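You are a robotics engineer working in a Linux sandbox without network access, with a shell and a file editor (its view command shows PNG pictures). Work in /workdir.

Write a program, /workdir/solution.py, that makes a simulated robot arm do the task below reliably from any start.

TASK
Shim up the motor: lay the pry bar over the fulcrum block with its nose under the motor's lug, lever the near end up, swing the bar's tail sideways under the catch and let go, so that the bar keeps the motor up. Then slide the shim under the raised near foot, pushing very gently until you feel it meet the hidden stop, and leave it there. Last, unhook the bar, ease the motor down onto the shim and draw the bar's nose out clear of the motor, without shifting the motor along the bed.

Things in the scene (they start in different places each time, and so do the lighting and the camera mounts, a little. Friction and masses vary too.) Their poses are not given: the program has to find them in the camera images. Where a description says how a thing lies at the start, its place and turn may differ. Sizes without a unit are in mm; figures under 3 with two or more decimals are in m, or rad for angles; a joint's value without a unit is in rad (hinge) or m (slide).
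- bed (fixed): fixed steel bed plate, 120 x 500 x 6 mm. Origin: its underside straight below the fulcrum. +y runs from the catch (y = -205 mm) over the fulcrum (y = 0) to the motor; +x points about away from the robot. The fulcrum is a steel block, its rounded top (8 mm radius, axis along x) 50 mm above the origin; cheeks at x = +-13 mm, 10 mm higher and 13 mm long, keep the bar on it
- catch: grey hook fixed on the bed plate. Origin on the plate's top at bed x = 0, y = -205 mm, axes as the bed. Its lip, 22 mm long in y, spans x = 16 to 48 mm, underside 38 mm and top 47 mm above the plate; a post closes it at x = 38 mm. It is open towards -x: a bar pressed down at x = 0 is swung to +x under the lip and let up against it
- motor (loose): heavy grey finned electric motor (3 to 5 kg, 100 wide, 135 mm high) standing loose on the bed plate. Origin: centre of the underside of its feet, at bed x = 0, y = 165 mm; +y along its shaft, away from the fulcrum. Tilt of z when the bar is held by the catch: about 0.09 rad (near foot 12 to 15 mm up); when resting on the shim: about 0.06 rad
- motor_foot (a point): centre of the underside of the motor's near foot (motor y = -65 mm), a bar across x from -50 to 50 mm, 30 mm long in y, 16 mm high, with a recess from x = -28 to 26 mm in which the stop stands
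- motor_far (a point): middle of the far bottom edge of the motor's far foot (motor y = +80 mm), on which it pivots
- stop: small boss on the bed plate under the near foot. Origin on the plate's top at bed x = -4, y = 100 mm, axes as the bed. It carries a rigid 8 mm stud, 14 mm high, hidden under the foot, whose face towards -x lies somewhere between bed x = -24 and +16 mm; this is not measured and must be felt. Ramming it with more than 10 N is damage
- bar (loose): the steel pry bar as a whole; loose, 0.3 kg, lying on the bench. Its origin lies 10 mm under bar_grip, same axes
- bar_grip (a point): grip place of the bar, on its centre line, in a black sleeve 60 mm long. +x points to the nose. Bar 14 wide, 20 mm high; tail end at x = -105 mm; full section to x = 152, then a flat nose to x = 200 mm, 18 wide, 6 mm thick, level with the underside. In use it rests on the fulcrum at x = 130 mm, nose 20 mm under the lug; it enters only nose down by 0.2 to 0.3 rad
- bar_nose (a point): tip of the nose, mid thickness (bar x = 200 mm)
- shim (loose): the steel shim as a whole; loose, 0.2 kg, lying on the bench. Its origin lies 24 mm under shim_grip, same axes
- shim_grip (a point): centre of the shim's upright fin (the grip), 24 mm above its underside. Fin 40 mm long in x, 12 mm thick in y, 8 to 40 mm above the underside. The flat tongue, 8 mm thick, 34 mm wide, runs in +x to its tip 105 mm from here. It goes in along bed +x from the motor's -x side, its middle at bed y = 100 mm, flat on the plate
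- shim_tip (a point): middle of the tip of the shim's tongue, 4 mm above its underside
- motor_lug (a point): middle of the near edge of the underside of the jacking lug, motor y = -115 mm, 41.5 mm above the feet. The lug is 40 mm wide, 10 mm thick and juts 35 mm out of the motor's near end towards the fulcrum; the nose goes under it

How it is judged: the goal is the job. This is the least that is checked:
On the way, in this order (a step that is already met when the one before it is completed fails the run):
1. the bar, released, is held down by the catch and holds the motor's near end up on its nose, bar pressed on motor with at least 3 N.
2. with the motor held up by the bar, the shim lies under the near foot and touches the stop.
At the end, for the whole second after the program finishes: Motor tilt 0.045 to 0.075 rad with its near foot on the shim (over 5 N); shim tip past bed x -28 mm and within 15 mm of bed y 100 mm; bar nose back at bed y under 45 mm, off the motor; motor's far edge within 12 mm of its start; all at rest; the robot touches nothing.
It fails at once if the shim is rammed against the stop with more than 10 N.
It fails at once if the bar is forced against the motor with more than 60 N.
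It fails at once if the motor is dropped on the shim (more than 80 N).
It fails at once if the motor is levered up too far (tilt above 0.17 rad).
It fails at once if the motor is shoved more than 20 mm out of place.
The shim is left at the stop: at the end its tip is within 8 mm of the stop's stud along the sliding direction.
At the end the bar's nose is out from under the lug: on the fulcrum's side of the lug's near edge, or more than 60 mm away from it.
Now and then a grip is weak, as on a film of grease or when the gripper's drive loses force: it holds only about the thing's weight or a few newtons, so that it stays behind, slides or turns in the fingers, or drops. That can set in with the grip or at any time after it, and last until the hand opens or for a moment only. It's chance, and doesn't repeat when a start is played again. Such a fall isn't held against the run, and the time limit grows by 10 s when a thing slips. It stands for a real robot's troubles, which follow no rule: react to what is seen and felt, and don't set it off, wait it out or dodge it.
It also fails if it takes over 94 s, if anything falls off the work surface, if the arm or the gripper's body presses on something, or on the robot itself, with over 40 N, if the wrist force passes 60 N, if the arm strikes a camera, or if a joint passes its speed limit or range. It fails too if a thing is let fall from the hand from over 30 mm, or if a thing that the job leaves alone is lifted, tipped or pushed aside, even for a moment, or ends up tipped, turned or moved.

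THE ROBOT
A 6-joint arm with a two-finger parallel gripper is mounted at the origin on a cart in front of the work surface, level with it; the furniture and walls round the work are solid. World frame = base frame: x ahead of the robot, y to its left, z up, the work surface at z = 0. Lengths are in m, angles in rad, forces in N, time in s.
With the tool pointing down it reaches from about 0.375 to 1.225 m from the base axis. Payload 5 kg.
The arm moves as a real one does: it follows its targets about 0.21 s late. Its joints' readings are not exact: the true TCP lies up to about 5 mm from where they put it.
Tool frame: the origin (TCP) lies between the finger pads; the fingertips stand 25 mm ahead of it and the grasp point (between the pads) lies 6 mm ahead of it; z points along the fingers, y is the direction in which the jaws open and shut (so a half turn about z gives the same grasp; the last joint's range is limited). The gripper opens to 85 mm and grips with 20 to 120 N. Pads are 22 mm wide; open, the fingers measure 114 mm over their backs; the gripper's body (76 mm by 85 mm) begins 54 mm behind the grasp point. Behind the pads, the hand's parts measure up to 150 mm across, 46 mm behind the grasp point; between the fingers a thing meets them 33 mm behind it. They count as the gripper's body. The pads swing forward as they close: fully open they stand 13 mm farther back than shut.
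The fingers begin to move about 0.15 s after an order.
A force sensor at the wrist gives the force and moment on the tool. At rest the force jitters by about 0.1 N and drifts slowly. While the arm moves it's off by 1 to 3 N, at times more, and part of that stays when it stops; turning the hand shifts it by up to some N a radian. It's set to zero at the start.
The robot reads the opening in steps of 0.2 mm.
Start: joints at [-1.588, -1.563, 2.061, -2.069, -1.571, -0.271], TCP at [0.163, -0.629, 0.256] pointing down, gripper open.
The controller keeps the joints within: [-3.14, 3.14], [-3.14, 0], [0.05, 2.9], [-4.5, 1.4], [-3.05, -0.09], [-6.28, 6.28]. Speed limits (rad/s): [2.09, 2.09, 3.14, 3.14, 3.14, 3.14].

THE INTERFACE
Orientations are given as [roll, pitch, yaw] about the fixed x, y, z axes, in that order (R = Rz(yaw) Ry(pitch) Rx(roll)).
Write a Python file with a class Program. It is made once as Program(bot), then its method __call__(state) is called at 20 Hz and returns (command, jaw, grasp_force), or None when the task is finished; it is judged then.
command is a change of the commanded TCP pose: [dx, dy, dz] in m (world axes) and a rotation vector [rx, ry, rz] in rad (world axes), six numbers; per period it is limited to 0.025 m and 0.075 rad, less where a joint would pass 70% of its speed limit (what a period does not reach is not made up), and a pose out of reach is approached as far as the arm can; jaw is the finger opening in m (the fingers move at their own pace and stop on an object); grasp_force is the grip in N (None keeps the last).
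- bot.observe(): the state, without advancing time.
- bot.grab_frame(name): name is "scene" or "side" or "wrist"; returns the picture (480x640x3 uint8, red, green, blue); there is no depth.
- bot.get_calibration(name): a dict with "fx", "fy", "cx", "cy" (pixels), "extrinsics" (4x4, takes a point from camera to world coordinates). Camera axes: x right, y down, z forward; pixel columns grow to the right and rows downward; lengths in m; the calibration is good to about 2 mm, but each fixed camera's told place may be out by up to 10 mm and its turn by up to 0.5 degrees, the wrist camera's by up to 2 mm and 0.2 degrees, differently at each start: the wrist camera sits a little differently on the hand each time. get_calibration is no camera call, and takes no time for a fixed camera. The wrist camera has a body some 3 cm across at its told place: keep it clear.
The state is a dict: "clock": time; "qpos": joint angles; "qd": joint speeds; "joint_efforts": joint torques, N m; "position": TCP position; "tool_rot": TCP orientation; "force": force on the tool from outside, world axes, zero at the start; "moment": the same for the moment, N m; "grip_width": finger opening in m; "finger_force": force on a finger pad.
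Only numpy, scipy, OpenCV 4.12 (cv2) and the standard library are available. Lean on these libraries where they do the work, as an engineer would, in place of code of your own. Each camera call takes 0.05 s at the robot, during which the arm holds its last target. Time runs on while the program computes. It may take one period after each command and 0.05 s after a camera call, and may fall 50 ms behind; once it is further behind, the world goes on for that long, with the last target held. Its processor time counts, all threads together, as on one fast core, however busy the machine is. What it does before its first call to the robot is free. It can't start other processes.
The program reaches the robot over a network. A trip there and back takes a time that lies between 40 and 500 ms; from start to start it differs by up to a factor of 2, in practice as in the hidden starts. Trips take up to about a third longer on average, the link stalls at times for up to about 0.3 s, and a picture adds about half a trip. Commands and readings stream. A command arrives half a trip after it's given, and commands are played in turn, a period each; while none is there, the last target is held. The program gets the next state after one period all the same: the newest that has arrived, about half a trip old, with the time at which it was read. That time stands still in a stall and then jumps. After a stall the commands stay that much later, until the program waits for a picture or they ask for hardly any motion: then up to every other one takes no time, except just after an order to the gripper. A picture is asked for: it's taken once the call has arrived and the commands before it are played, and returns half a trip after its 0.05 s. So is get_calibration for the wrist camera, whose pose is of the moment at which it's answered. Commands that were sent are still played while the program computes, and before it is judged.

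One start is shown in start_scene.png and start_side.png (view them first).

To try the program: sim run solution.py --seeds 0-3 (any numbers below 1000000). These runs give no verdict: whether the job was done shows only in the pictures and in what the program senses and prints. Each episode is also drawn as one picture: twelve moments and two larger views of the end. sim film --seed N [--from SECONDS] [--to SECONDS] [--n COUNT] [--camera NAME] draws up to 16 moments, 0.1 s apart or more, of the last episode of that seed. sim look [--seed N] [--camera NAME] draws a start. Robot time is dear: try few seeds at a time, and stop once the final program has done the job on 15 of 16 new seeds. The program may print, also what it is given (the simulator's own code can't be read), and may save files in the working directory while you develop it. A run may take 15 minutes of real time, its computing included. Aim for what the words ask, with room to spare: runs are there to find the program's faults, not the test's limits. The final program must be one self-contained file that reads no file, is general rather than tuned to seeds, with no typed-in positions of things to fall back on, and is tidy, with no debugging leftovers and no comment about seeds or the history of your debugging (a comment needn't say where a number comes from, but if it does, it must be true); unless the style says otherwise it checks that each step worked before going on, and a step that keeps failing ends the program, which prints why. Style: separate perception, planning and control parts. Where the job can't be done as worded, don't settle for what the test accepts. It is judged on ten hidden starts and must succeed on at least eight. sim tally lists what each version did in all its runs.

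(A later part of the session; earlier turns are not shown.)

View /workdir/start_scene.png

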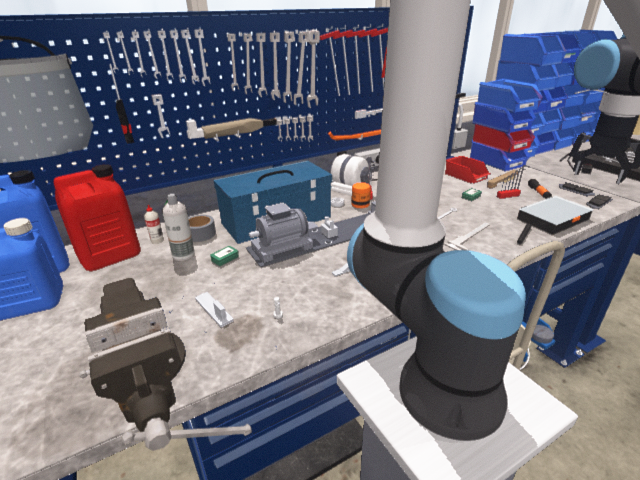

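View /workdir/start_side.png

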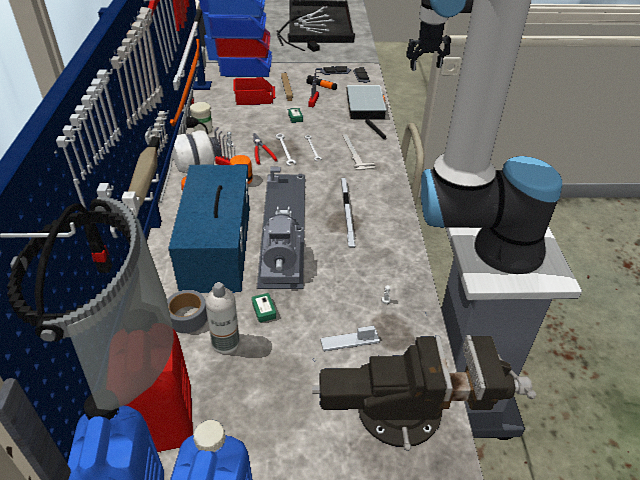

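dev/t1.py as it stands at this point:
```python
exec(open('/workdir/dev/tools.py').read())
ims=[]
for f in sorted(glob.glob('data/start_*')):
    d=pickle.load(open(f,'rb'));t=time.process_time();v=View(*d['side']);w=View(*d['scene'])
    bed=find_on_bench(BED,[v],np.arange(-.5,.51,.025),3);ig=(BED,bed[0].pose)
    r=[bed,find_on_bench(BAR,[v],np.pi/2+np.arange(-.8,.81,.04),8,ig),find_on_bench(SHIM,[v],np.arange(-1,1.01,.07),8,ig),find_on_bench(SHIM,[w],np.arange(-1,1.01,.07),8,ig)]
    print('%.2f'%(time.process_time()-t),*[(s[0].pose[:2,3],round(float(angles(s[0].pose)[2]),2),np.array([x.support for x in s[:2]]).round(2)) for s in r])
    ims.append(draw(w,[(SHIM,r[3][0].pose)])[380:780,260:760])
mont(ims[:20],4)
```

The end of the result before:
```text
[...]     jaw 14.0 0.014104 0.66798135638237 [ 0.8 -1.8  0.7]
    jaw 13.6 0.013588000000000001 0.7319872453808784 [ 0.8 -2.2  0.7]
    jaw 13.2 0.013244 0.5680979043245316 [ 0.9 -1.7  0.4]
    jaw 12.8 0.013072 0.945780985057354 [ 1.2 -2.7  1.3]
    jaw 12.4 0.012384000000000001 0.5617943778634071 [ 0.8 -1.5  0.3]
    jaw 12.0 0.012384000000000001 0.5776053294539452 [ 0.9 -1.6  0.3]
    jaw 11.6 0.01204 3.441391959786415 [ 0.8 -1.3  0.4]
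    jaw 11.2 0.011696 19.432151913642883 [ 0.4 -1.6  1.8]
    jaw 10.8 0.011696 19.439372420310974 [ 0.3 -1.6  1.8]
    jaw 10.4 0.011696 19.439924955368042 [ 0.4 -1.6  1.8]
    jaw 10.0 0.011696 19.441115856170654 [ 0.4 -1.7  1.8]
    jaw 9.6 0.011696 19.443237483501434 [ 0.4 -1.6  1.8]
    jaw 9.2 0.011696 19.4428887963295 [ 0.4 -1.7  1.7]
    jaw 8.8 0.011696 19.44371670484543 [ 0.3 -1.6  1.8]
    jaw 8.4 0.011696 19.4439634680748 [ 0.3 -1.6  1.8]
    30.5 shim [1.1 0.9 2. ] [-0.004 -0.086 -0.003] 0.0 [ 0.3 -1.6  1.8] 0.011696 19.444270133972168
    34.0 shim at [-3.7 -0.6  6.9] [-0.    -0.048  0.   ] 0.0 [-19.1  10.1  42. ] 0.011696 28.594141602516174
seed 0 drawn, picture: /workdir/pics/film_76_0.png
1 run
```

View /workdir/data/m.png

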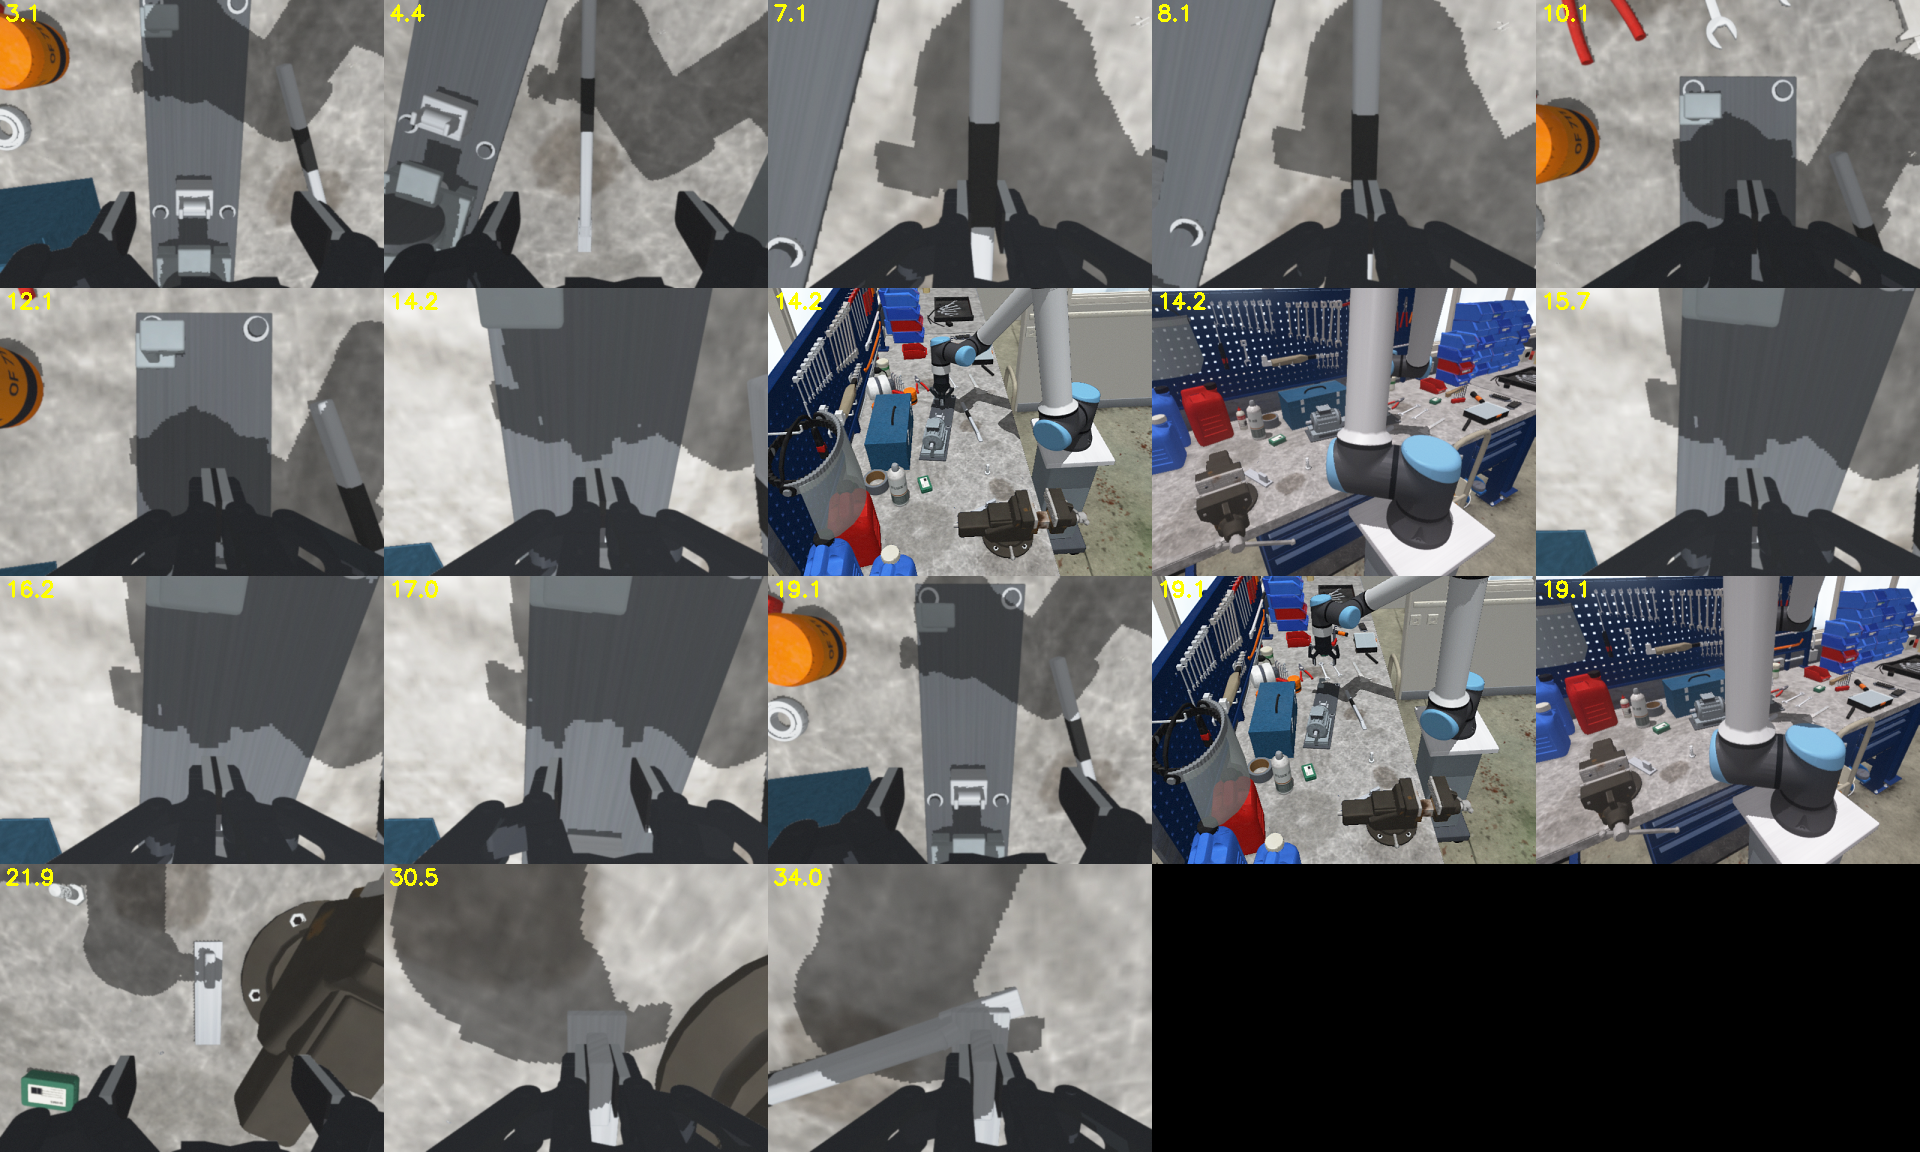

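```bash
cd /workdir; cp data/log_5628638.pkl data/log_weak1.pkl; sed -i '/for w in np.arange(.014/,+1d' dev/e_exp.py; cat dev/{a_head,b_perc,c_plan,d_ctrl,e_exp,z_log}.py > dev/exp.py; sim run dev/exp.py --seeds 0; python3 -c "
exec(open('dev/tools.py').read());S,V=load();pics(V[4:],5,.6)"
```

View /workdir/data/m.png

```text
seed 0: ran (62.19 s, 0.42 s of it while the program computed)
  peaks (forces smoothed over 0.04 s; joint_speed as a share of its limit): {'wrist_N': 23.72, 'joint_speed': 0.44}
  printed:
    log 5628638
    [ 600.4 -132.7   -0. ] [ 0.     0.    -0.135] [ 459.2 -178.9   -0. ] [-0.    -0.     1.797] [415.9 360.7  -0. ] [-0.     0.     0.435]
    [ 6.057e+02 -1.529e+02  4.000e-01] [-0.    -0.001 -0.137] 0.6001611962688911
    [ 461.9 -195.5   -0. ] [ 0.    -0.     1.792] 0.5629557411310013 4.225
    6.9 grasped [2.1 0.3 6.3] [ 0.    -0.095 -0.008] 0.62 [-0.1  2.2  5.3] 0.011696 97.7329158782959
    7.9 lifted [ 2.1 -0.1  6.8] [ 0.    -0.104 -0.009] 0.61 [ 0.1  0.3 -3.1] 0.011524000000000001 97.70132303237915
    10.0 above [ 4.1  0.9 -0.3] [-0.    -0.115 -0.008] 0.67 [-0. -0. -3.] 0.011524000000000001 97.73299813270569
    12.0 in [3.5 0.7 0.7] [ 0.    -0.098 -0.007] 0.77 [ 0.4 -0.3 -3.3] 0.011524000000000001 97.7325189113617
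    14.5 pressed [1.  0.4 2.7] [ 0.    -0.021  0.005] 0.72 [ -4.2 -19.5   9.6] 0.011524000000000001 99.97815370559692
    16.6 swung [0.5 0.4 2. ] [-0.    -0.002  0.013] 0.66 [ -7.9 -11.    9.6] 0.011524000000000001 99.84215497970581
    True
    18.5 up [0.6 0.4 1.8] [-0.    -0.002  0.012] 0.66 [-1.5 -2.7  1. ] 0.011524000000000001 98.56550931930542
    19.3 released [0.3 0.4 2.2] [-0.    -0.003  0.012] 0.67 [ 0.1 -0.1  0.1] 0.040076 0.0
    [4.189e+02 3.719e+02 4.000e-01] [0.    0.    0.448] 0.7508250429333665 24.4583
    27.3 shim [1.2 0.8 2. ] [-0.004 -0.091 -0.006] 0.0 [ 0.8 -0.8  1. ] 0.011696 19.998314380645752
    30.5 shim at [0.4 0.6 2.1] [-0.001 -0.04  -0.004] 0.0 [ 0.5 -0.8 -1.9] 0.011696 19.61670756340027
    32.6 shim in [0.7 0.7 1.4] [-0.001 -0.037 -0.005] 0.0 [ 0.2 -0.9 -1.9] 0.011696 19.617592692375183
    True [-15.9 100.1   7.2] [ 0.     0.001 -0.   ] 42.1833
    44.3 shim left [ 2.7  1.1 -6. ] [ 0.001 -0.003  0.007] 0.0 [ 0.3 -0.7  0.1] 0.040076 0.0
    49.9 regrasp [0.3 0.4 1.6] [-0.    -0.003  0.012] 0.66 [-1.1  0.1  2.4] 0.011524000000000001 101.76358222961426
    51.3 pressed [0.8 0.5 1.3] [-0.    -0.015  0.012] 0.68 [-5.7 -8.7 12.9] 0.011524000000000001 103.38101506233215
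    53.1 unswung [0.5 0.5 2. ] [-0.    -0.009  0.001] 0.7 [  3.9 -10.8   6.4] 0.011524000000000001 102.53784656524658
    55.2 eased [1.4 0.4 2.4] [-0.    -0.055  0.002] 0.71 [0.9 2.4 0.3] 0.011524000000000001 101.47303104400635
    57.5 laid [1.3 0.4 2.1] [ 0.    -0.042  0.001] 0.7 [ 0.3 -0.1 -2.6] 0.011524000000000001 100.99623799324036
seed 0 drawn, picture: /workdir/pics/film_77_0.png
1 run
```

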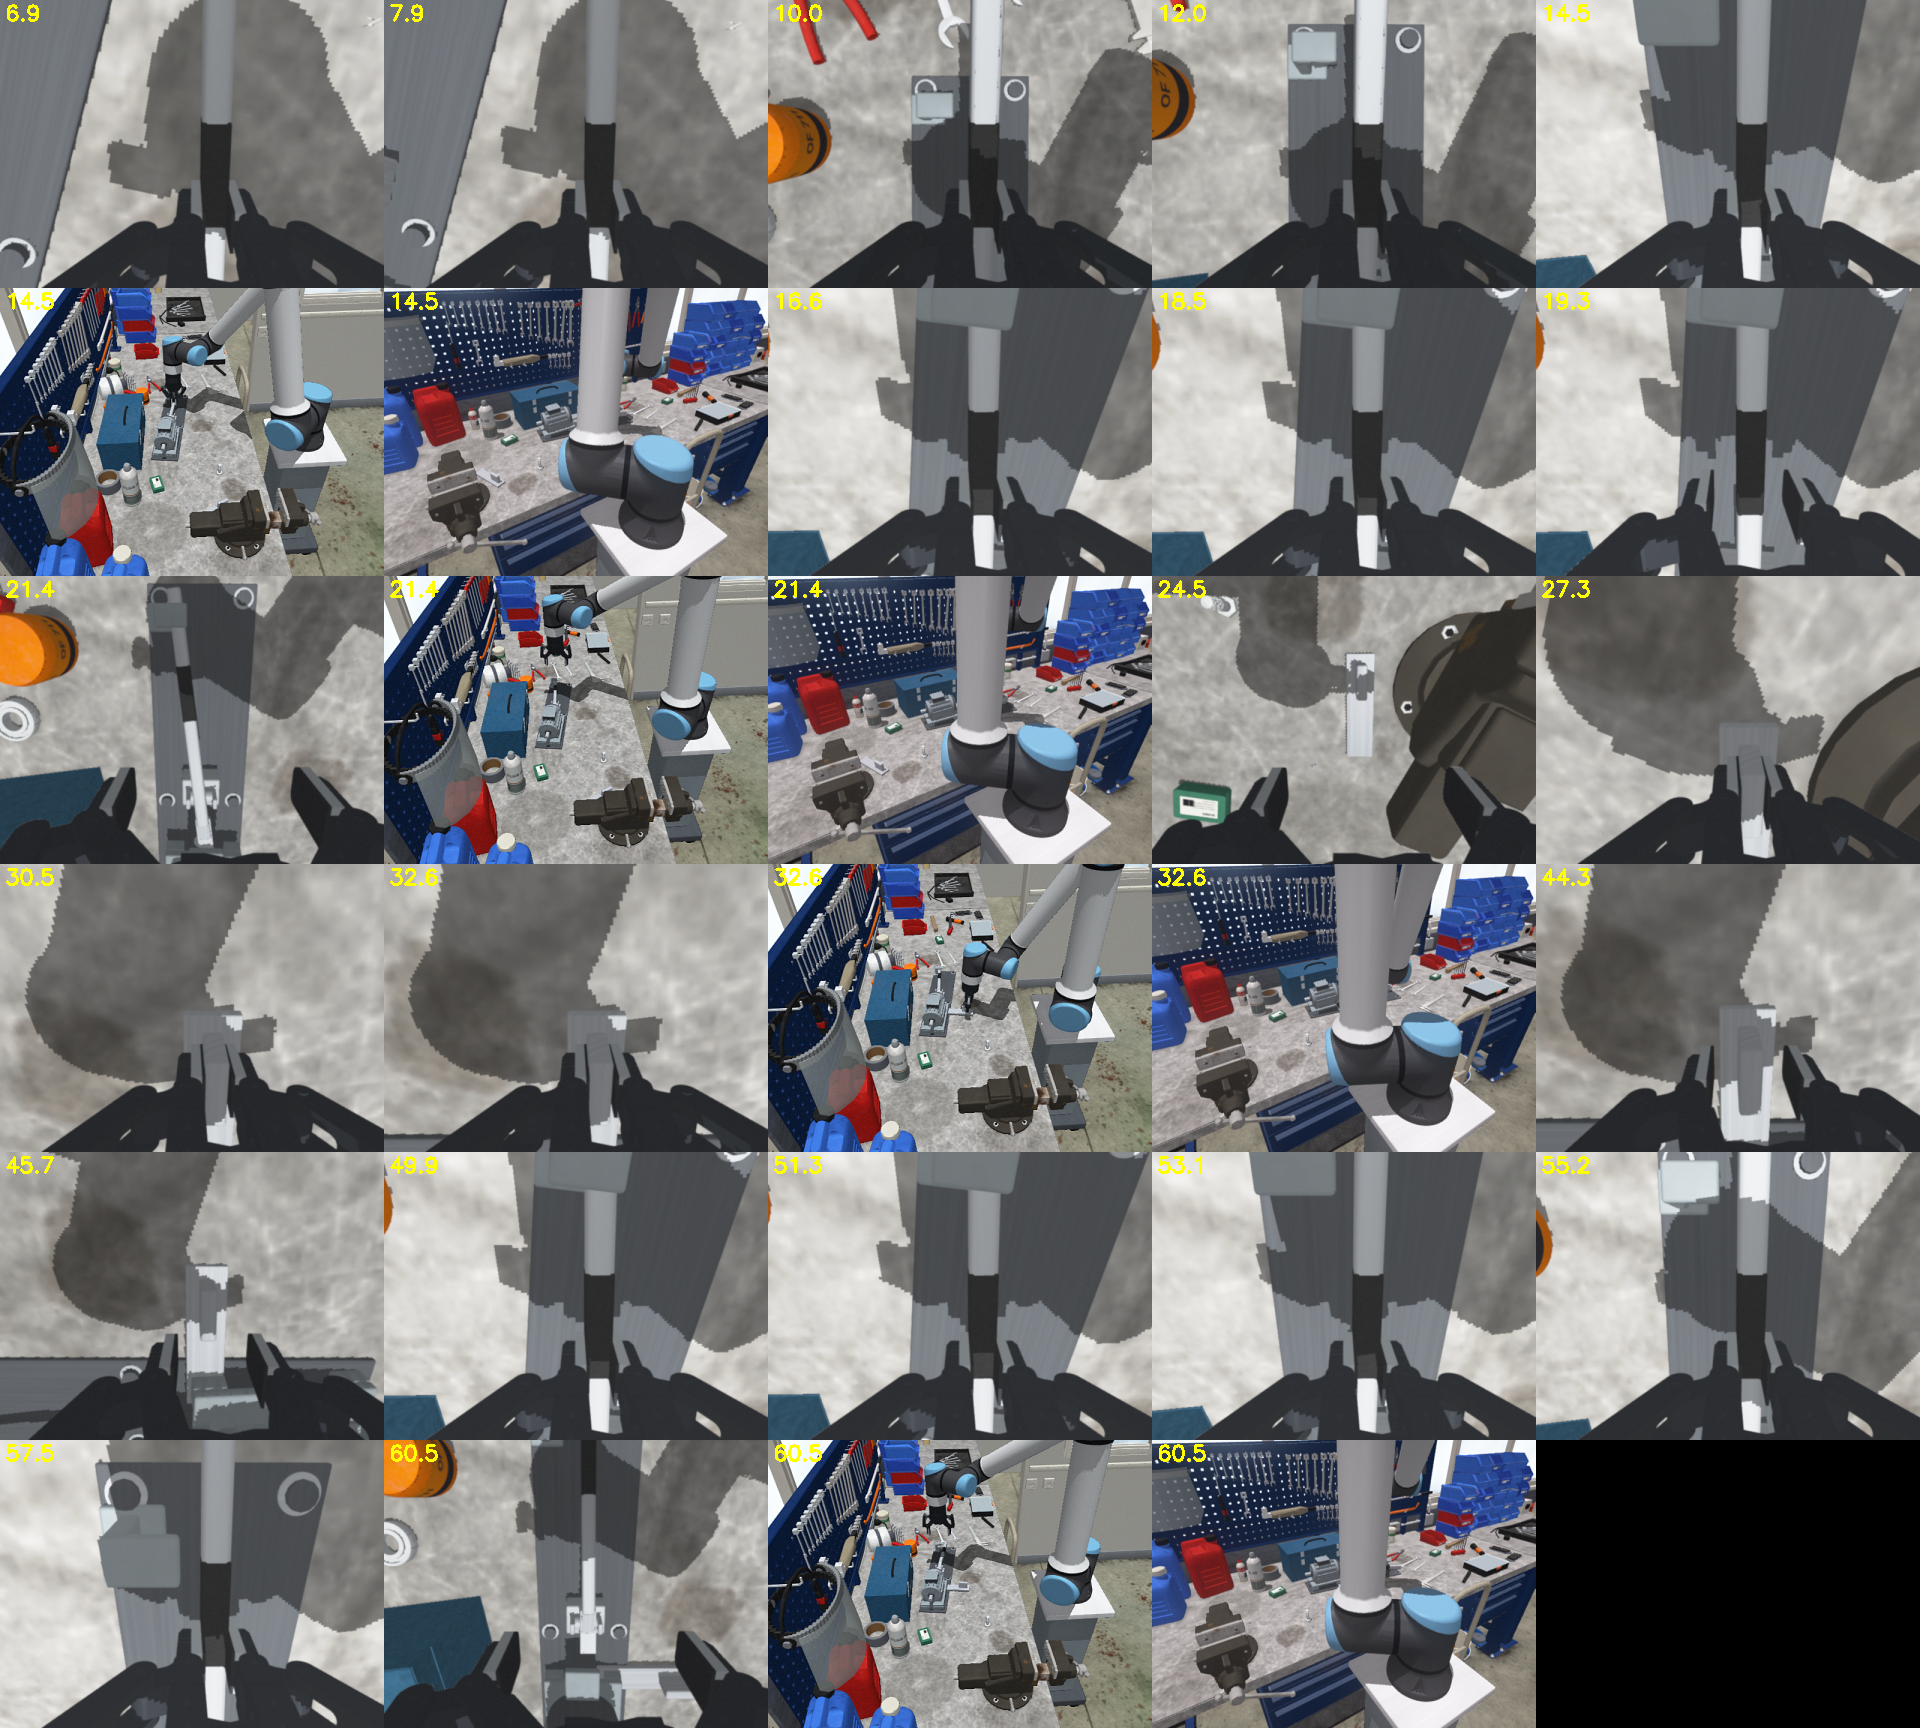

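```bash
cd /workdir; cp data/log_5628638.pkl data/log_good1.pkl; python3 -c "
exec(open('dev/tools.py').read());S,V=load()
for a,b,n in [(12.2,18.5,3),(41.6,42.8,1),(43,44.3,3),(50,57.5,3)]: trace(S,a,b,n);print()
pics([v for v in V if v.name=='wrist' and round(v.t,1) in (21.4,45.7,60.5,32.6)],2,1.5)"
```

View /workdir/data/m.png

```text
12.21 [ 592.3  -251.37  110.83] [ 0.05 -1.02 -1.53] p-0.280 F [ 0.1 -0.2 -3. ] M [ 0.77 -0.12  0.01] 11.5 97.7
12.35 [ 592.27 -251.52  110.45] [-0.23 -3.21 -5.56] p-0.277 F [ 0.4  0.3 -3.1] M [ 0.77 -0.11 -0.  ] 11.5 97.7
12.51 [ 592.13 -252.62  108.24] [-0.47 -4.81 -8.66] p-0.259 F [ 0.1  1.  -3.2] M [ 0.72 -0.11  0.01] 11.5 97.7
12.66 [ 591.85 -254.77  104.09] [-0.48 -4.79 -9.93] p-0.226 F [ 0.4  0.6 -1.8] M [ 0.92 -0.14  0.01] 11.5 97.8
12.81 [ 591.56 -257.12   99.08] [ -0.4   -3.89 -10.45] p-0.185 F [ 0.1  2.5 -0.5] M [ 1.31 -0.15  0.01] 11.5 98.1
12.95 [ 591.5  -259.01   94.26] [ -0.48  -3.09 -11.18] p-0.142 F [-0.8  5.9  7.7] M [1.99 0.25 0.05] 11.5 99.2
13.10 [ 591.4  -260.79   89.  ] [ -0.46  -1.87 -11.45] p-0.094 F [-1.4  3.4  8.4] M [0.93 0.52 0.13] 11.5 99.3
13.26 [ 591.35 -262.39   83.43] [ -0.4   -0.18 -11.35] p-0.042 F [-3.4 -2.5 10.5] M [-0.72  0.98  0.26] 11.5 99.5
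13.40 [ 591.46 -263.52   78.6 ] [ -0.43   1.49 -11.89] p0.003 F [-5.2 -9.9 13.1] M [-2.8   1.65  0.43] 11.5 100.0
13.55 [ 591.63 -264.01   73.39] [ -0.52   2.57 -10.89] p0.053 F [ -5.1 -13.3  12.8] M [-3.91  1.45  0.44] 11.5 100.1
13.70 [ 591.78 -263.92   68.32] [-0.64  2.73 -7.38] p0.100 F [ -5.1 -18.6  11.7] M [-5.2   1.47  0.41] 11.5 100.1
13.86 [ 591.89 -263.71   64.45] [-0.75  2.52 -3.5 ] p0.137 F [ -5.  -18.5  10.9] M [-5.28  1.31  0.41] 11.5 100.1
14.01 [ 591.94 -263.52   62.87] [-0.79  2.33 -1.92] p0.153 F [ -4.9 -19.4  11. ] M [-5.55  1.36  0.41] 11.5 100.1
14.16 [ 591.98 -263.54   62.46] [-0.84  2.35 -1.52] p0.157 F [ -5.1 -20.3  10.6] M [-5.88  1.45  0.43] 11.5 100.1
14.30 [ 591.98 -263.47   62.34] [-0.83  2.28 -1.39] p0.158 F [ -4.2 -19.5   9.6] M [-5.67  1.23  0.34] 11.5 100.0
14.45 [ 591.98 -263.41   62.28] [-0.84  2.22 -1.34] p0.159 F [ -4.2 -19.6   9.6] M [-5.66  1.18  0.32] 11.5 100.0
14.97 [ 591.98 -263.41   62.27] [ 0.4   2.11 -1.33] p0.159 F [ -4.2 -19.6   9.5] M [-5.67  1.21  0.32] 11.5 100.0
15.13 [ 592.29 -263.38   62.25] [ 3.21  1.8  -1.3 ] p0.159 F [ -5.3 -19.2   9.9] M [-5.56  1.39  0.34] 11.5 100.0
15.28 [ 593.6  -263.49   62.16] [ 5.63  1.58 -1.21] p0.159 F [ -7.1 -19.7   9.4] M [-5.65  2.    0.53] 11.5 100.0
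15.43 [ 596.14 -263.55   61.99] [ 6.83  1.3  -1.04] p0.159 F [ -7.  -18.    8.1] M [-5.16  2.1   0.56] 11.5 99.8
15.58 [ 599.69 -263.67   61.84] [ 5.88  1.18 -0.89] p0.160 F [ -7.7 -16.8   7.9] M [-4.57  2.16  0.7 ] 11.5 99.7
15.73 [ 603.04 -263.75   61.74] [ 3.26  1.2  -0.8 ] p0.160 F [ -7.1 -13.3   8.9] M [-3.79  2.19  0.82] 11.5 99.7
15.88 [ 605.3  -263.78   61.68] [ 1.01  1.22 -0.73] p0.160 F [ -7.7 -11.9   9.2] M [-3.32  2.25  0.89] 11.5 99.8
16.03 [ 606.2  -263.8    61.66] [ 0.11  1.25 -0.72] p0.161 F [ -7.9 -11.7   9.5] M [-3.25  2.23  0.89] 11.5 99.8
16.18 [ 606.45 -263.8    61.66] [-0.15  1.25 -0.71] p0.161 F [ -8.  -11.5   9.5] M [-3.17  2.22  0.87] 11.5 99.8
16.32 [ 606.51 -263.79   61.66] [-0.21  1.24 -0.72] p0.161 F [ -8.  -11.3   9.6] M [-3.1   2.2   0.85] 11.5 99.8
16.40 [ 606.53 -263.78   61.66] [-0.22  1.23 -0.71] p0.161 F [ -8.  -11.2   9.6] M [-3.08  2.2   0.85] 11.5 99.8
16.77 [ 606.54 -263.78   61.66] [-0.24  1.21 -0.63] p0.161 F [ -7.8 -11.    9.7] M [-3.06  2.17  0.84] 11.5 99.8
16.93 [ 606.52 -263.79   61.66] [-0.22  1.16 -0.29] p0.160 F [ -7.6 -11.2   9.4] M [-3.09  2.14  0.82] 11.5 99.8
17.08 [ 606.52 -263.8    61.79] [-0.22  1.09  0.11] p0.159 F [ -7.5 -11.2   9.2] M [-3.09  2.1   0.82] 11.5 99.8
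17.23 [ 606.5 -263.8   62.1] [-0.2   1.01  0.32] p0.156 F [ -7.1 -11.    8.1] M [-2.99  1.98  0.78] 11.5 99.7
17.38 [ 606.49 -263.81   62.52] [-0.2   0.93  0.42] p0.152 F [ -6.2 -10.5   6.7] M [-2.87  1.74  0.69] 11.5 99.5
17.53 [ 606.49 -263.82   62.99] [-0.2   0.85  0.47] p0.147 F [-5.5 -9.6  5.5] M [-2.7   1.54  0.66] 11.5 99.4
17.67 [ 606.49 -263.82   63.42] [-0.2   0.76  0.57] p0.143 F [-5.3 -8.8  5.8] M [-2.47  1.39  0.62] 11.5 99.4
17.83 [ 606.49 -263.82   63.97] [-0.2   0.68  0.53] p0.137 F [-4.6 -7.3  6. ] M [-2.09  1.25  0.58] 11.5 99.3
17.98 [ 606.49 -263.82   64.47] [-0.2   0.6   0.55] p0.132 F [-4.4 -6.2  6.1] M [-1.77  1.15  0.57] 11.5 99.3
18.13 [ 606.44 -263.77   64.88] [ 0.03 -0.02 -0.09] p0.128 F [-1.1 -6.9 -0.4] M [-2.09  0.27  0.45] 11.5 98.6
18.28 [ 606.39 -263.76   64.99] [ 0.08 -0.03 -0.2 ] p0.124 F [ 2.7 -7.5 -6.9] M [-2.37 -0.69  0.35] 11.5 97.8
18.38 [ 606.42 -263.88   64.94] [ 0.05  0.08 -0.15] p0.126 F [ 0.  -4.6 -1.9] M [-1.46 -0.    0.43] 11.5 98.1

41.63 [491.77 -36.25  44.81] [ 0.79 -0.15  0.12] p0.100 F [ 0.2 -0.5 -2. ] M [0.03 0.31 0.02] 11.7 19.6
41.68 [491.87 -36.26  44.81] [ 0.78 -0.15  0.11] p0.100 F [ 0.1 -0.6 -2. ] M [ 0.03  0.31 -0.  ] 11.7 19.6
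41.73 [491.97 -36.28  44.81] [ 0.78 -0.15  0.12] p0.100 F [ 0.2 -0.6 -1.9] M [0.03 0.31 0.01] 11.7 19.6
41.77 [492.05 -36.29  44.8 ] [ 0.8  -0.16  0.12] p0.100 F [ 0.1 -0.7 -1.9] M [0.03 0.31 0.  ] 11.7 19.6
41.83 [492.17 -36.3   44.81] [ 0.78 -0.15  0.12] p0.100 F [ 0.2 -0.8 -1.9] M [0.02 0.3  0.01] 11.7 19.6
41.88 [492.27 -36.32  44.81] [ 0.78 -0.15  0.11] p0.100 F [ 0.1 -0.6 -1.9] M [0.03 0.32 0.01] 11.7 19.6
41.92 [492.35 -36.33  44.81] [ 0.8  -0.15  0.12] p0.100 F [ 0.3 -0.8 -1.8] M [ 0.03  0.31 -0.  ] 11.7 19.6
41.98 [492.44 -36.34  44.81] [ 0.8  -0.16  0.12] p0.100 F [ 0.4 -0.8 -2.1] M [0.02 0.31 0.  ] 11.7 19.6
42.02 [492.55 -36.36  44.81] [ 0.8  -0.16  0.12] p0.100 F [ 0.2 -0.8 -2. ] M [ 0.03  0.36 -0.  ] 11.7 19.6
42.08 [492.61 -36.36  44.79] [ 0.83 -0.16  0.14] p0.100 F [-0.8 -0.5 -1.6] M [0.03 0.56 0.  ] 11.7 19.6
42.13 [492.66 -36.36  44.75] [-0.05 -0.01  0.04] p0.099 F [-1.6 -0.8 -1.2] M [ 0.05  0.79 -0.02] 11.7 19.7
42.18 [492.7  -36.35  44.71] [-2.07  0.26  0.07] p0.099 F [-2.5 -0.6 -0.7] M [ 0.05  0.99 -0.02] 11.7 19.8
42.22 [492.73 -36.35  44.69] [-2.1   0.26  0.09] p0.099 F [-3.  -0.4 -0.5] M [ 0.07  1.13 -0.02] 11.7 19.9
42.28 [492.76 -36.34  44.65] [-2.13  0.25  0.14] p0.099 F [-3.7 -0.5 -0.1] M [ 0.06  1.25 -0.03] 11.7 19.9
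42.33 [492.7  -36.35  44.64] [-2.07  0.26  0.15] p0.099 F [-2.2 -0.8 -0.4] M [ 0.03  0.88 -0.03] 11.7 19.9
42.38 [492.37 -36.34  44.71] [-1.74  0.25  0.08] p0.099 F [ 0.3 -0.8 -1.9] M [0.02 0.28 0.01] 11.7 19.6
42.42 [491.96 -36.27  44.72] [-1.33  0.18  0.07] p0.099 F [ 0.3 -0.8 -1.8] M [0.03 0.31 0.  ] 11.7 19.6
42.48 [491.43 -36.17  44.7 ] [-0.8   0.08  0.09] p0.099 F [ 0.4 -1.1 -2. ] M [ 0.02  0.32 -0.  ] 11.7 19.6
42.52 [491.2  -36.13  44.68] [-0.57  0.04  0.1 ] p0.099 F [ 0.3 -0.9 -1.8] M [0.02 0.33 0.01] 11.7 19.6
42.58 [490.92 -36.08  44.68] [-0.29 -0.    0.11] p0.099 F [ 0.2 -0.8 -1.8] M [0.01 0.31 0.01] 11.7 19.6
42.63 [490.74 -36.05  44.67] [-0.11 -0.03  0.11] p0.099 F [ 0.4 -1.  -1.8] M [ 0.03  0.31 -0.01] 11.7 19.6
42.67 [490.66 -36.05  44.67] [-0.03 -0.04  0.11] p0.099 F [ 0.5 -0.8 -1.8] M [0.02 0.32 0.01] 11.7 19.6
42.72 [490.61 -36.04  44.68] [ 0.05 -0.05  0.11] p0.099 F [ 0.4 -0.8 -1.8] M [ 0.01  0.31 -0.  ] 11.7 19.6
42.78 [490.55 -36.03  44.67] [ 0.18 -0.07  0.12] p0.099 F [ 0.5 -0.8 -1.8] M [0.02 0.3  0.  ] 11.7 19.6

43.03 [490.56 -36.02  44.67] [ 0.96 -0.19  0.12] p0.099 F [ 0.4 -0.7 -1.7] M [0.02 0.3  0.01] 11.7 19.6
43.18 [490.83 -36.05  44.67] [ 1.28 -0.24  0.12] p0.099 F [ 0.4 -0.7 -1.8] M [0.02 0.31 0.01] 11.7 19.6
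43.33 [491.3  -36.14  44.67] [ 1.21 -0.21  0.11] p0.099 F [ 0.4 -0.8 -1.8] M [0.01 0.32 0.  ] 11.7 19.6
43.48 [491.84 -36.21  44.68] [ 0.77 -0.15  0.11] p0.099 F [ 0.3 -0.7 -1.8] M [0.03 0.3  0.  ] 11.7 19.6
43.62 [492.24 -36.27  44.68] [ 0.37 -0.09  0.11] p0.099 F [ 0.2 -0.7 -1.8] M [0.03 0.31 0.  ] 11.7 19.6
43.78 [492.41 -36.29  44.67] [ 0.2  -0.07  0.12] p0.099 F [ 0.  -0.7 -1.7] M [0.03 0.31 0.  ] 11.7 19.6
43.88 [492.45 -36.3   44.67] [ 0.16 -0.07  0.12] p0.099 F [ 0.3 -0.8 -1.9] M [0.02 0.3  0.01] 11.7 19.6
44.08 [492.6  -36.36  44.78] [ 0.01 -0.    0.01] p0.100 F [ 0.2 -0.9  0.2] M [-0.   0.2  0. ] 28.7 0.0
44.23 [492.61 -36.36  44.79] [-0. -0.  0.] p0.100 F [ 0.2 -0.8  0.1] M [-0.01  0.19  0.01] 40.1 0.0

50.12 [ 606.49 -263.85   65.11] [-0.04  0.2  -0.55] p0.129 F [-1.  -0.1  2.1] M [-0.23  0.32  0.28] 11.5 101.7
50.27 [ 606.5  -263.86   65.07] [-0.13  0.75 -2.31] p0.130 F [-1.8 -0.1  4. ] M [-0.2   0.56  0.32] 11.5 101.8
50.42 [ 606.6  -263.82   64.6 ] [-0.28  1.19 -3.41] p0.135 F [-4.  -1.3  8.9] M [-0.43  1.11  0.49] 11.5 102.6
50.58 [ 606.69 -263.75   63.3 ] [-0.39  1.2  -2.35] p0.147 F [-5.2 -4.6 12.6] M [-1.21  1.54  0.59] 11.5 103.2
50.73 [ 606.75 -263.74   62.37] [-0.44  1.18 -1.42] p0.156 F [-5.9 -6.9 13.3] M [-1.84  1.63  0.64] 11.5 103.4
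50.88 [ 606.79 -263.75   62.  ] [-0.49  1.2  -1.06] p0.159 F [-6.1 -7.9 13.3] M [-2.15  1.66  0.66] 11.5 103.4
51.02 [ 606.79 -263.76   61.91] [-0.49  1.21 -0.96] p0.160 F [-5.7 -8.6 12.8] M [-2.29  1.63  0.66] 11.5 103.4
51.17 [ 606.8  -263.77   61.89] [-0.5   1.21 -0.94] p0.161 F [-5.9 -8.7 12.8] M [-2.3   1.65  0.67] 11.5 103.4
51.33 [ 606.8  -263.76   61.88] [-0.7   1.23 -0.93] p0.161 F [-5.7 -8.7 12.9] M [-2.33  1.64  0.67] 11.5 103.4
51.62 [ 606.78 -263.76   61.88] [-2.55  1.4  -0.93] p0.161 F [-5.5 -8.7 12.7] M [-2.33  1.59  0.63] 11.5 103.4
51.77 [ 606.3  -263.76   61.91] [-5.6   1.71 -0.96] p0.161 F [-4.3 -9.4 11.8] M [-2.54  1.21  0.6 ] 11.5 103.4
51.92 [ 604.53 -263.72   61.98] [-7.57  2.01 -1.04] p0.160 F [ -1.3 -11.2   8.5] M [-3.23  0.3   0.35] 11.5 103.1
52.08 [ 601.34 -263.6    62.04] [-7.94  2.21 -1.1 ] p0.160 F [  1.  -12.8   6.2] M [-3.81 -0.26  0.05] 11.5 102.6
52.22 [ 598.02 -263.33   62.06] [-6.6   2.12 -1.12] p0.160 F [  2.1 -12.4   6.1] M [-3.77 -0.51 -0.14] 11.5 102.5
52.37 [ 594.86 -263.     62.07] [-3.72  1.82 -1.12] p0.160 F [  2.7 -12.    5.9] M [-3.54 -0.73 -0.32] 11.5 102.5
52.52 [ 592.95 -262.78   62.08] [-1.81  1.59 -1.13] p0.160 F [  3.5 -11.6   6.4] M [-3.34 -0.9  -0.41] 11.5 102.5
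52.67 [ 592.36 -262.71   62.08] [-1.22  1.52 -1.14] p0.160 F [  4.  -11.    6.1] M [-3.29 -0.94 -0.43] 11.5 102.5
52.83 [ 592.21 -262.69   62.09] [-1.07  1.5  -1.15] p0.160 F [  4.  -10.9   6.3] M [-3.26 -0.96 -0.45] 11.5 102.5
52.97 [ 592.17 -262.68   62.09] [-1.03  1.5  -1.14] p0.160 F [  3.8 -10.9   6.3] M [-3.27 -0.97 -0.45] 11.5 102.5
53.12 [ 592.16 -262.68   62.09] [-1.03  1.47 -1.  ] p0.160 F [  3.9 -10.8   6.4] M [-3.26 -0.96 -0.45] 11.5 102.5
53.40 [ 592.16 -262.66   62.1 ] [-1.05  1.23  0.29] p0.160 F [  4.  -10.9   6.1] M [-3.24 -0.97 -0.45] 11.5 102.5
53.55 [ 592.08 -262.63   62.48] [-1.03  0.82  2.38] p0.156 F [ 4.1 -9.5  5.2] M [-2.78 -1.   -0.45] 11.5 102.4
53.70 [ 591.89 -262.62   63.74] [-0.88  0.46  3.76] p0.142 F [ 3.5 -6.2  4.9] M [-1.97 -0.89 -0.45] 11.5 102.3
53.85 [ 591.73 -262.56   65.75] [-0.76  0.1   4.42] p0.122 F [ 3.3 -2.9  5.6] M [-0.84 -0.8  -0.43] 11.5 102.3
54.00 [ 591.58 -262.61   68.14] [-0.64 -0.07  4.74] p0.099 F [2.4 0.4 6.4] M [ 0.08 -0.65 -0.36] 11.5 102.3
54.15 [ 591.48 -262.74   70.72] [-0.56 -0.06  4.9 ] p0.075 F [2.5 1.6 6.7] M [ 0.61 -0.61 -0.33] 11.5 102.4
54.30 [ 591.4  -262.83   73.33] [-0.48  0.05  5.04] p0.050 F [2.9 2.8 6.6] M [ 0.87 -0.64 -0.33] 11.5 102.3
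54.45 [ 591.28 -262.77   75.91] [-0.32  0.26  5.24] p0.025 F [3.3 2.8 1.4] M [ 0.87 -0.85 -0.45] 11.5 101.8
54.60 [ 591.11 -262.62   78.44] [-0.09  0.58  5.48] p0.001 F [2.4 0.9 0.5] M [ 0.73 -0.67 -0.24] 11.5 101.5
54.74 [ 591.06 -262.34   80.98] [0.03 0.76 5.31] p-0.023 F [1.3 1.9 0.5] M [ 0.88 -0.44 -0.11] 11.5 101.5
54.89 [ 591.07 -261.87   83.66] [0.04 0.49 3.63] p-0.047 F [1.5 1.6 0.4] M [ 1.04 -0.37 -0.08] 11.5 101.5
55.04 [ 591.12 -261.44   85.78] [-0.    0.06  1.53] p-0.066 F [0.4 2.2 0.1] M [ 1.1  -0.34 -0.06] 11.5 101.5
55.19 [ 591.14 -261.22   86.82] [-0.02 -0.15  0.49] p-0.076 F [1.1 2.3 0.3] M [ 1.13 -0.32 -0.06] 11.5 101.5
55.48 [ 591.13 -261.16   87.2 ] [-0.21 -1.62  1.22] p-0.079 F [1.1 2.6 0.2] M [ 1.21 -0.33 -0.06] 11.5 101.5
55.62 [ 591.04 -261.43   87.5 ] [-0.82 -6.45  2.34] p-0.079 F [ 0.7  1.9 -0.5] M [ 1.02 -0.23 -0.02] 11.5 101.4
55.77 [ 590.68 -263.37   88.34] [ -1.48 -11.92   2.1 ] p-0.080 F [ 0.2  1.4 -2.1] M [ 0.55 -0.08  0.01] 11.5 101.2
55.92 [ 589.99 -268.35   89.38] [ -1.81 -14.35   1.67] p-0.080 F [ 0.1  0.  -3.4] M [ 0.22 -0.04 -0.  ] 11.5 101.1
56.08 [ 589.03 -275.43   90.17] [ -1.87 -14.67   1.47] p-0.080 F [ 0.9 -0.2 -2.7] M [ 0.21 -0.03 -0.  ] 11.5 101.1
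56.23 [ 588.03 -282.66   90.81] [ -1.74 -13.76   0.09] p-0.080 F [ 0.4 -0.1 -3.7] M [ 0.21 -0.04  0.  ] 11.5 101.1
56.38 [ 587.04 -289.82   91.19] [-1.18 -9.65 -5.06] p-0.078 F [ 0.6 -0.  -2.5] M [ 0.19 -0.05 -0.  ] 11.5 101.1
56.53 [ 586.3  -295.42   89.61] [ -0.56  -4.94 -10.92] p-0.065 F [ 0.4 -0.1 -2.9] M [ 0.14 -0.02 -0.  ] 11.5 101.0
56.67 [ 585.89 -298.34   85.11] [ -0.26  -2.89 -13.87] p-0.034 F [ 0.5  0.4 -3. ] M [ 0.07 -0.01 -0.  ] 11.5 101.0
56.83 [ 585.62 -299.98   78.03] [ -0.12  -2.13 -14.24] p0.012 F [ 0.4 -0.8 -2.4] M [-0.07  0.    0.01] 11.5 101.0
56.98 [ 585.46 -301.03   70.76] [ -0.08  -1.9  -13.95] p0.060 F [-0.4  0.1 -2.4] M [-0.18  0.01  0.  ] 11.5 101.0
57.13 [ 585.34 -301.95   63.41] [ -0.01  -1.41 -10.26] p0.109 F [-0.1  0.3 -2.8] M [-0.3   0.04  0.01] 11.5 101.0
57.27 [ 585.21 -302.69   57.53] [ 0.11 -0.72 -4.77] p0.147 F [ 0.6 -0.9 -2.8] M [-0.44  0.05  0.  ] 11.5 101.0
57.43 [ 585.14 -303.16   53.93] [ 0.18 -0.25 -1.17] p0.171 F [ 0.4 -0.  -2.9] M [-0.54  0.06 -0.01] 11.5 101.0
```

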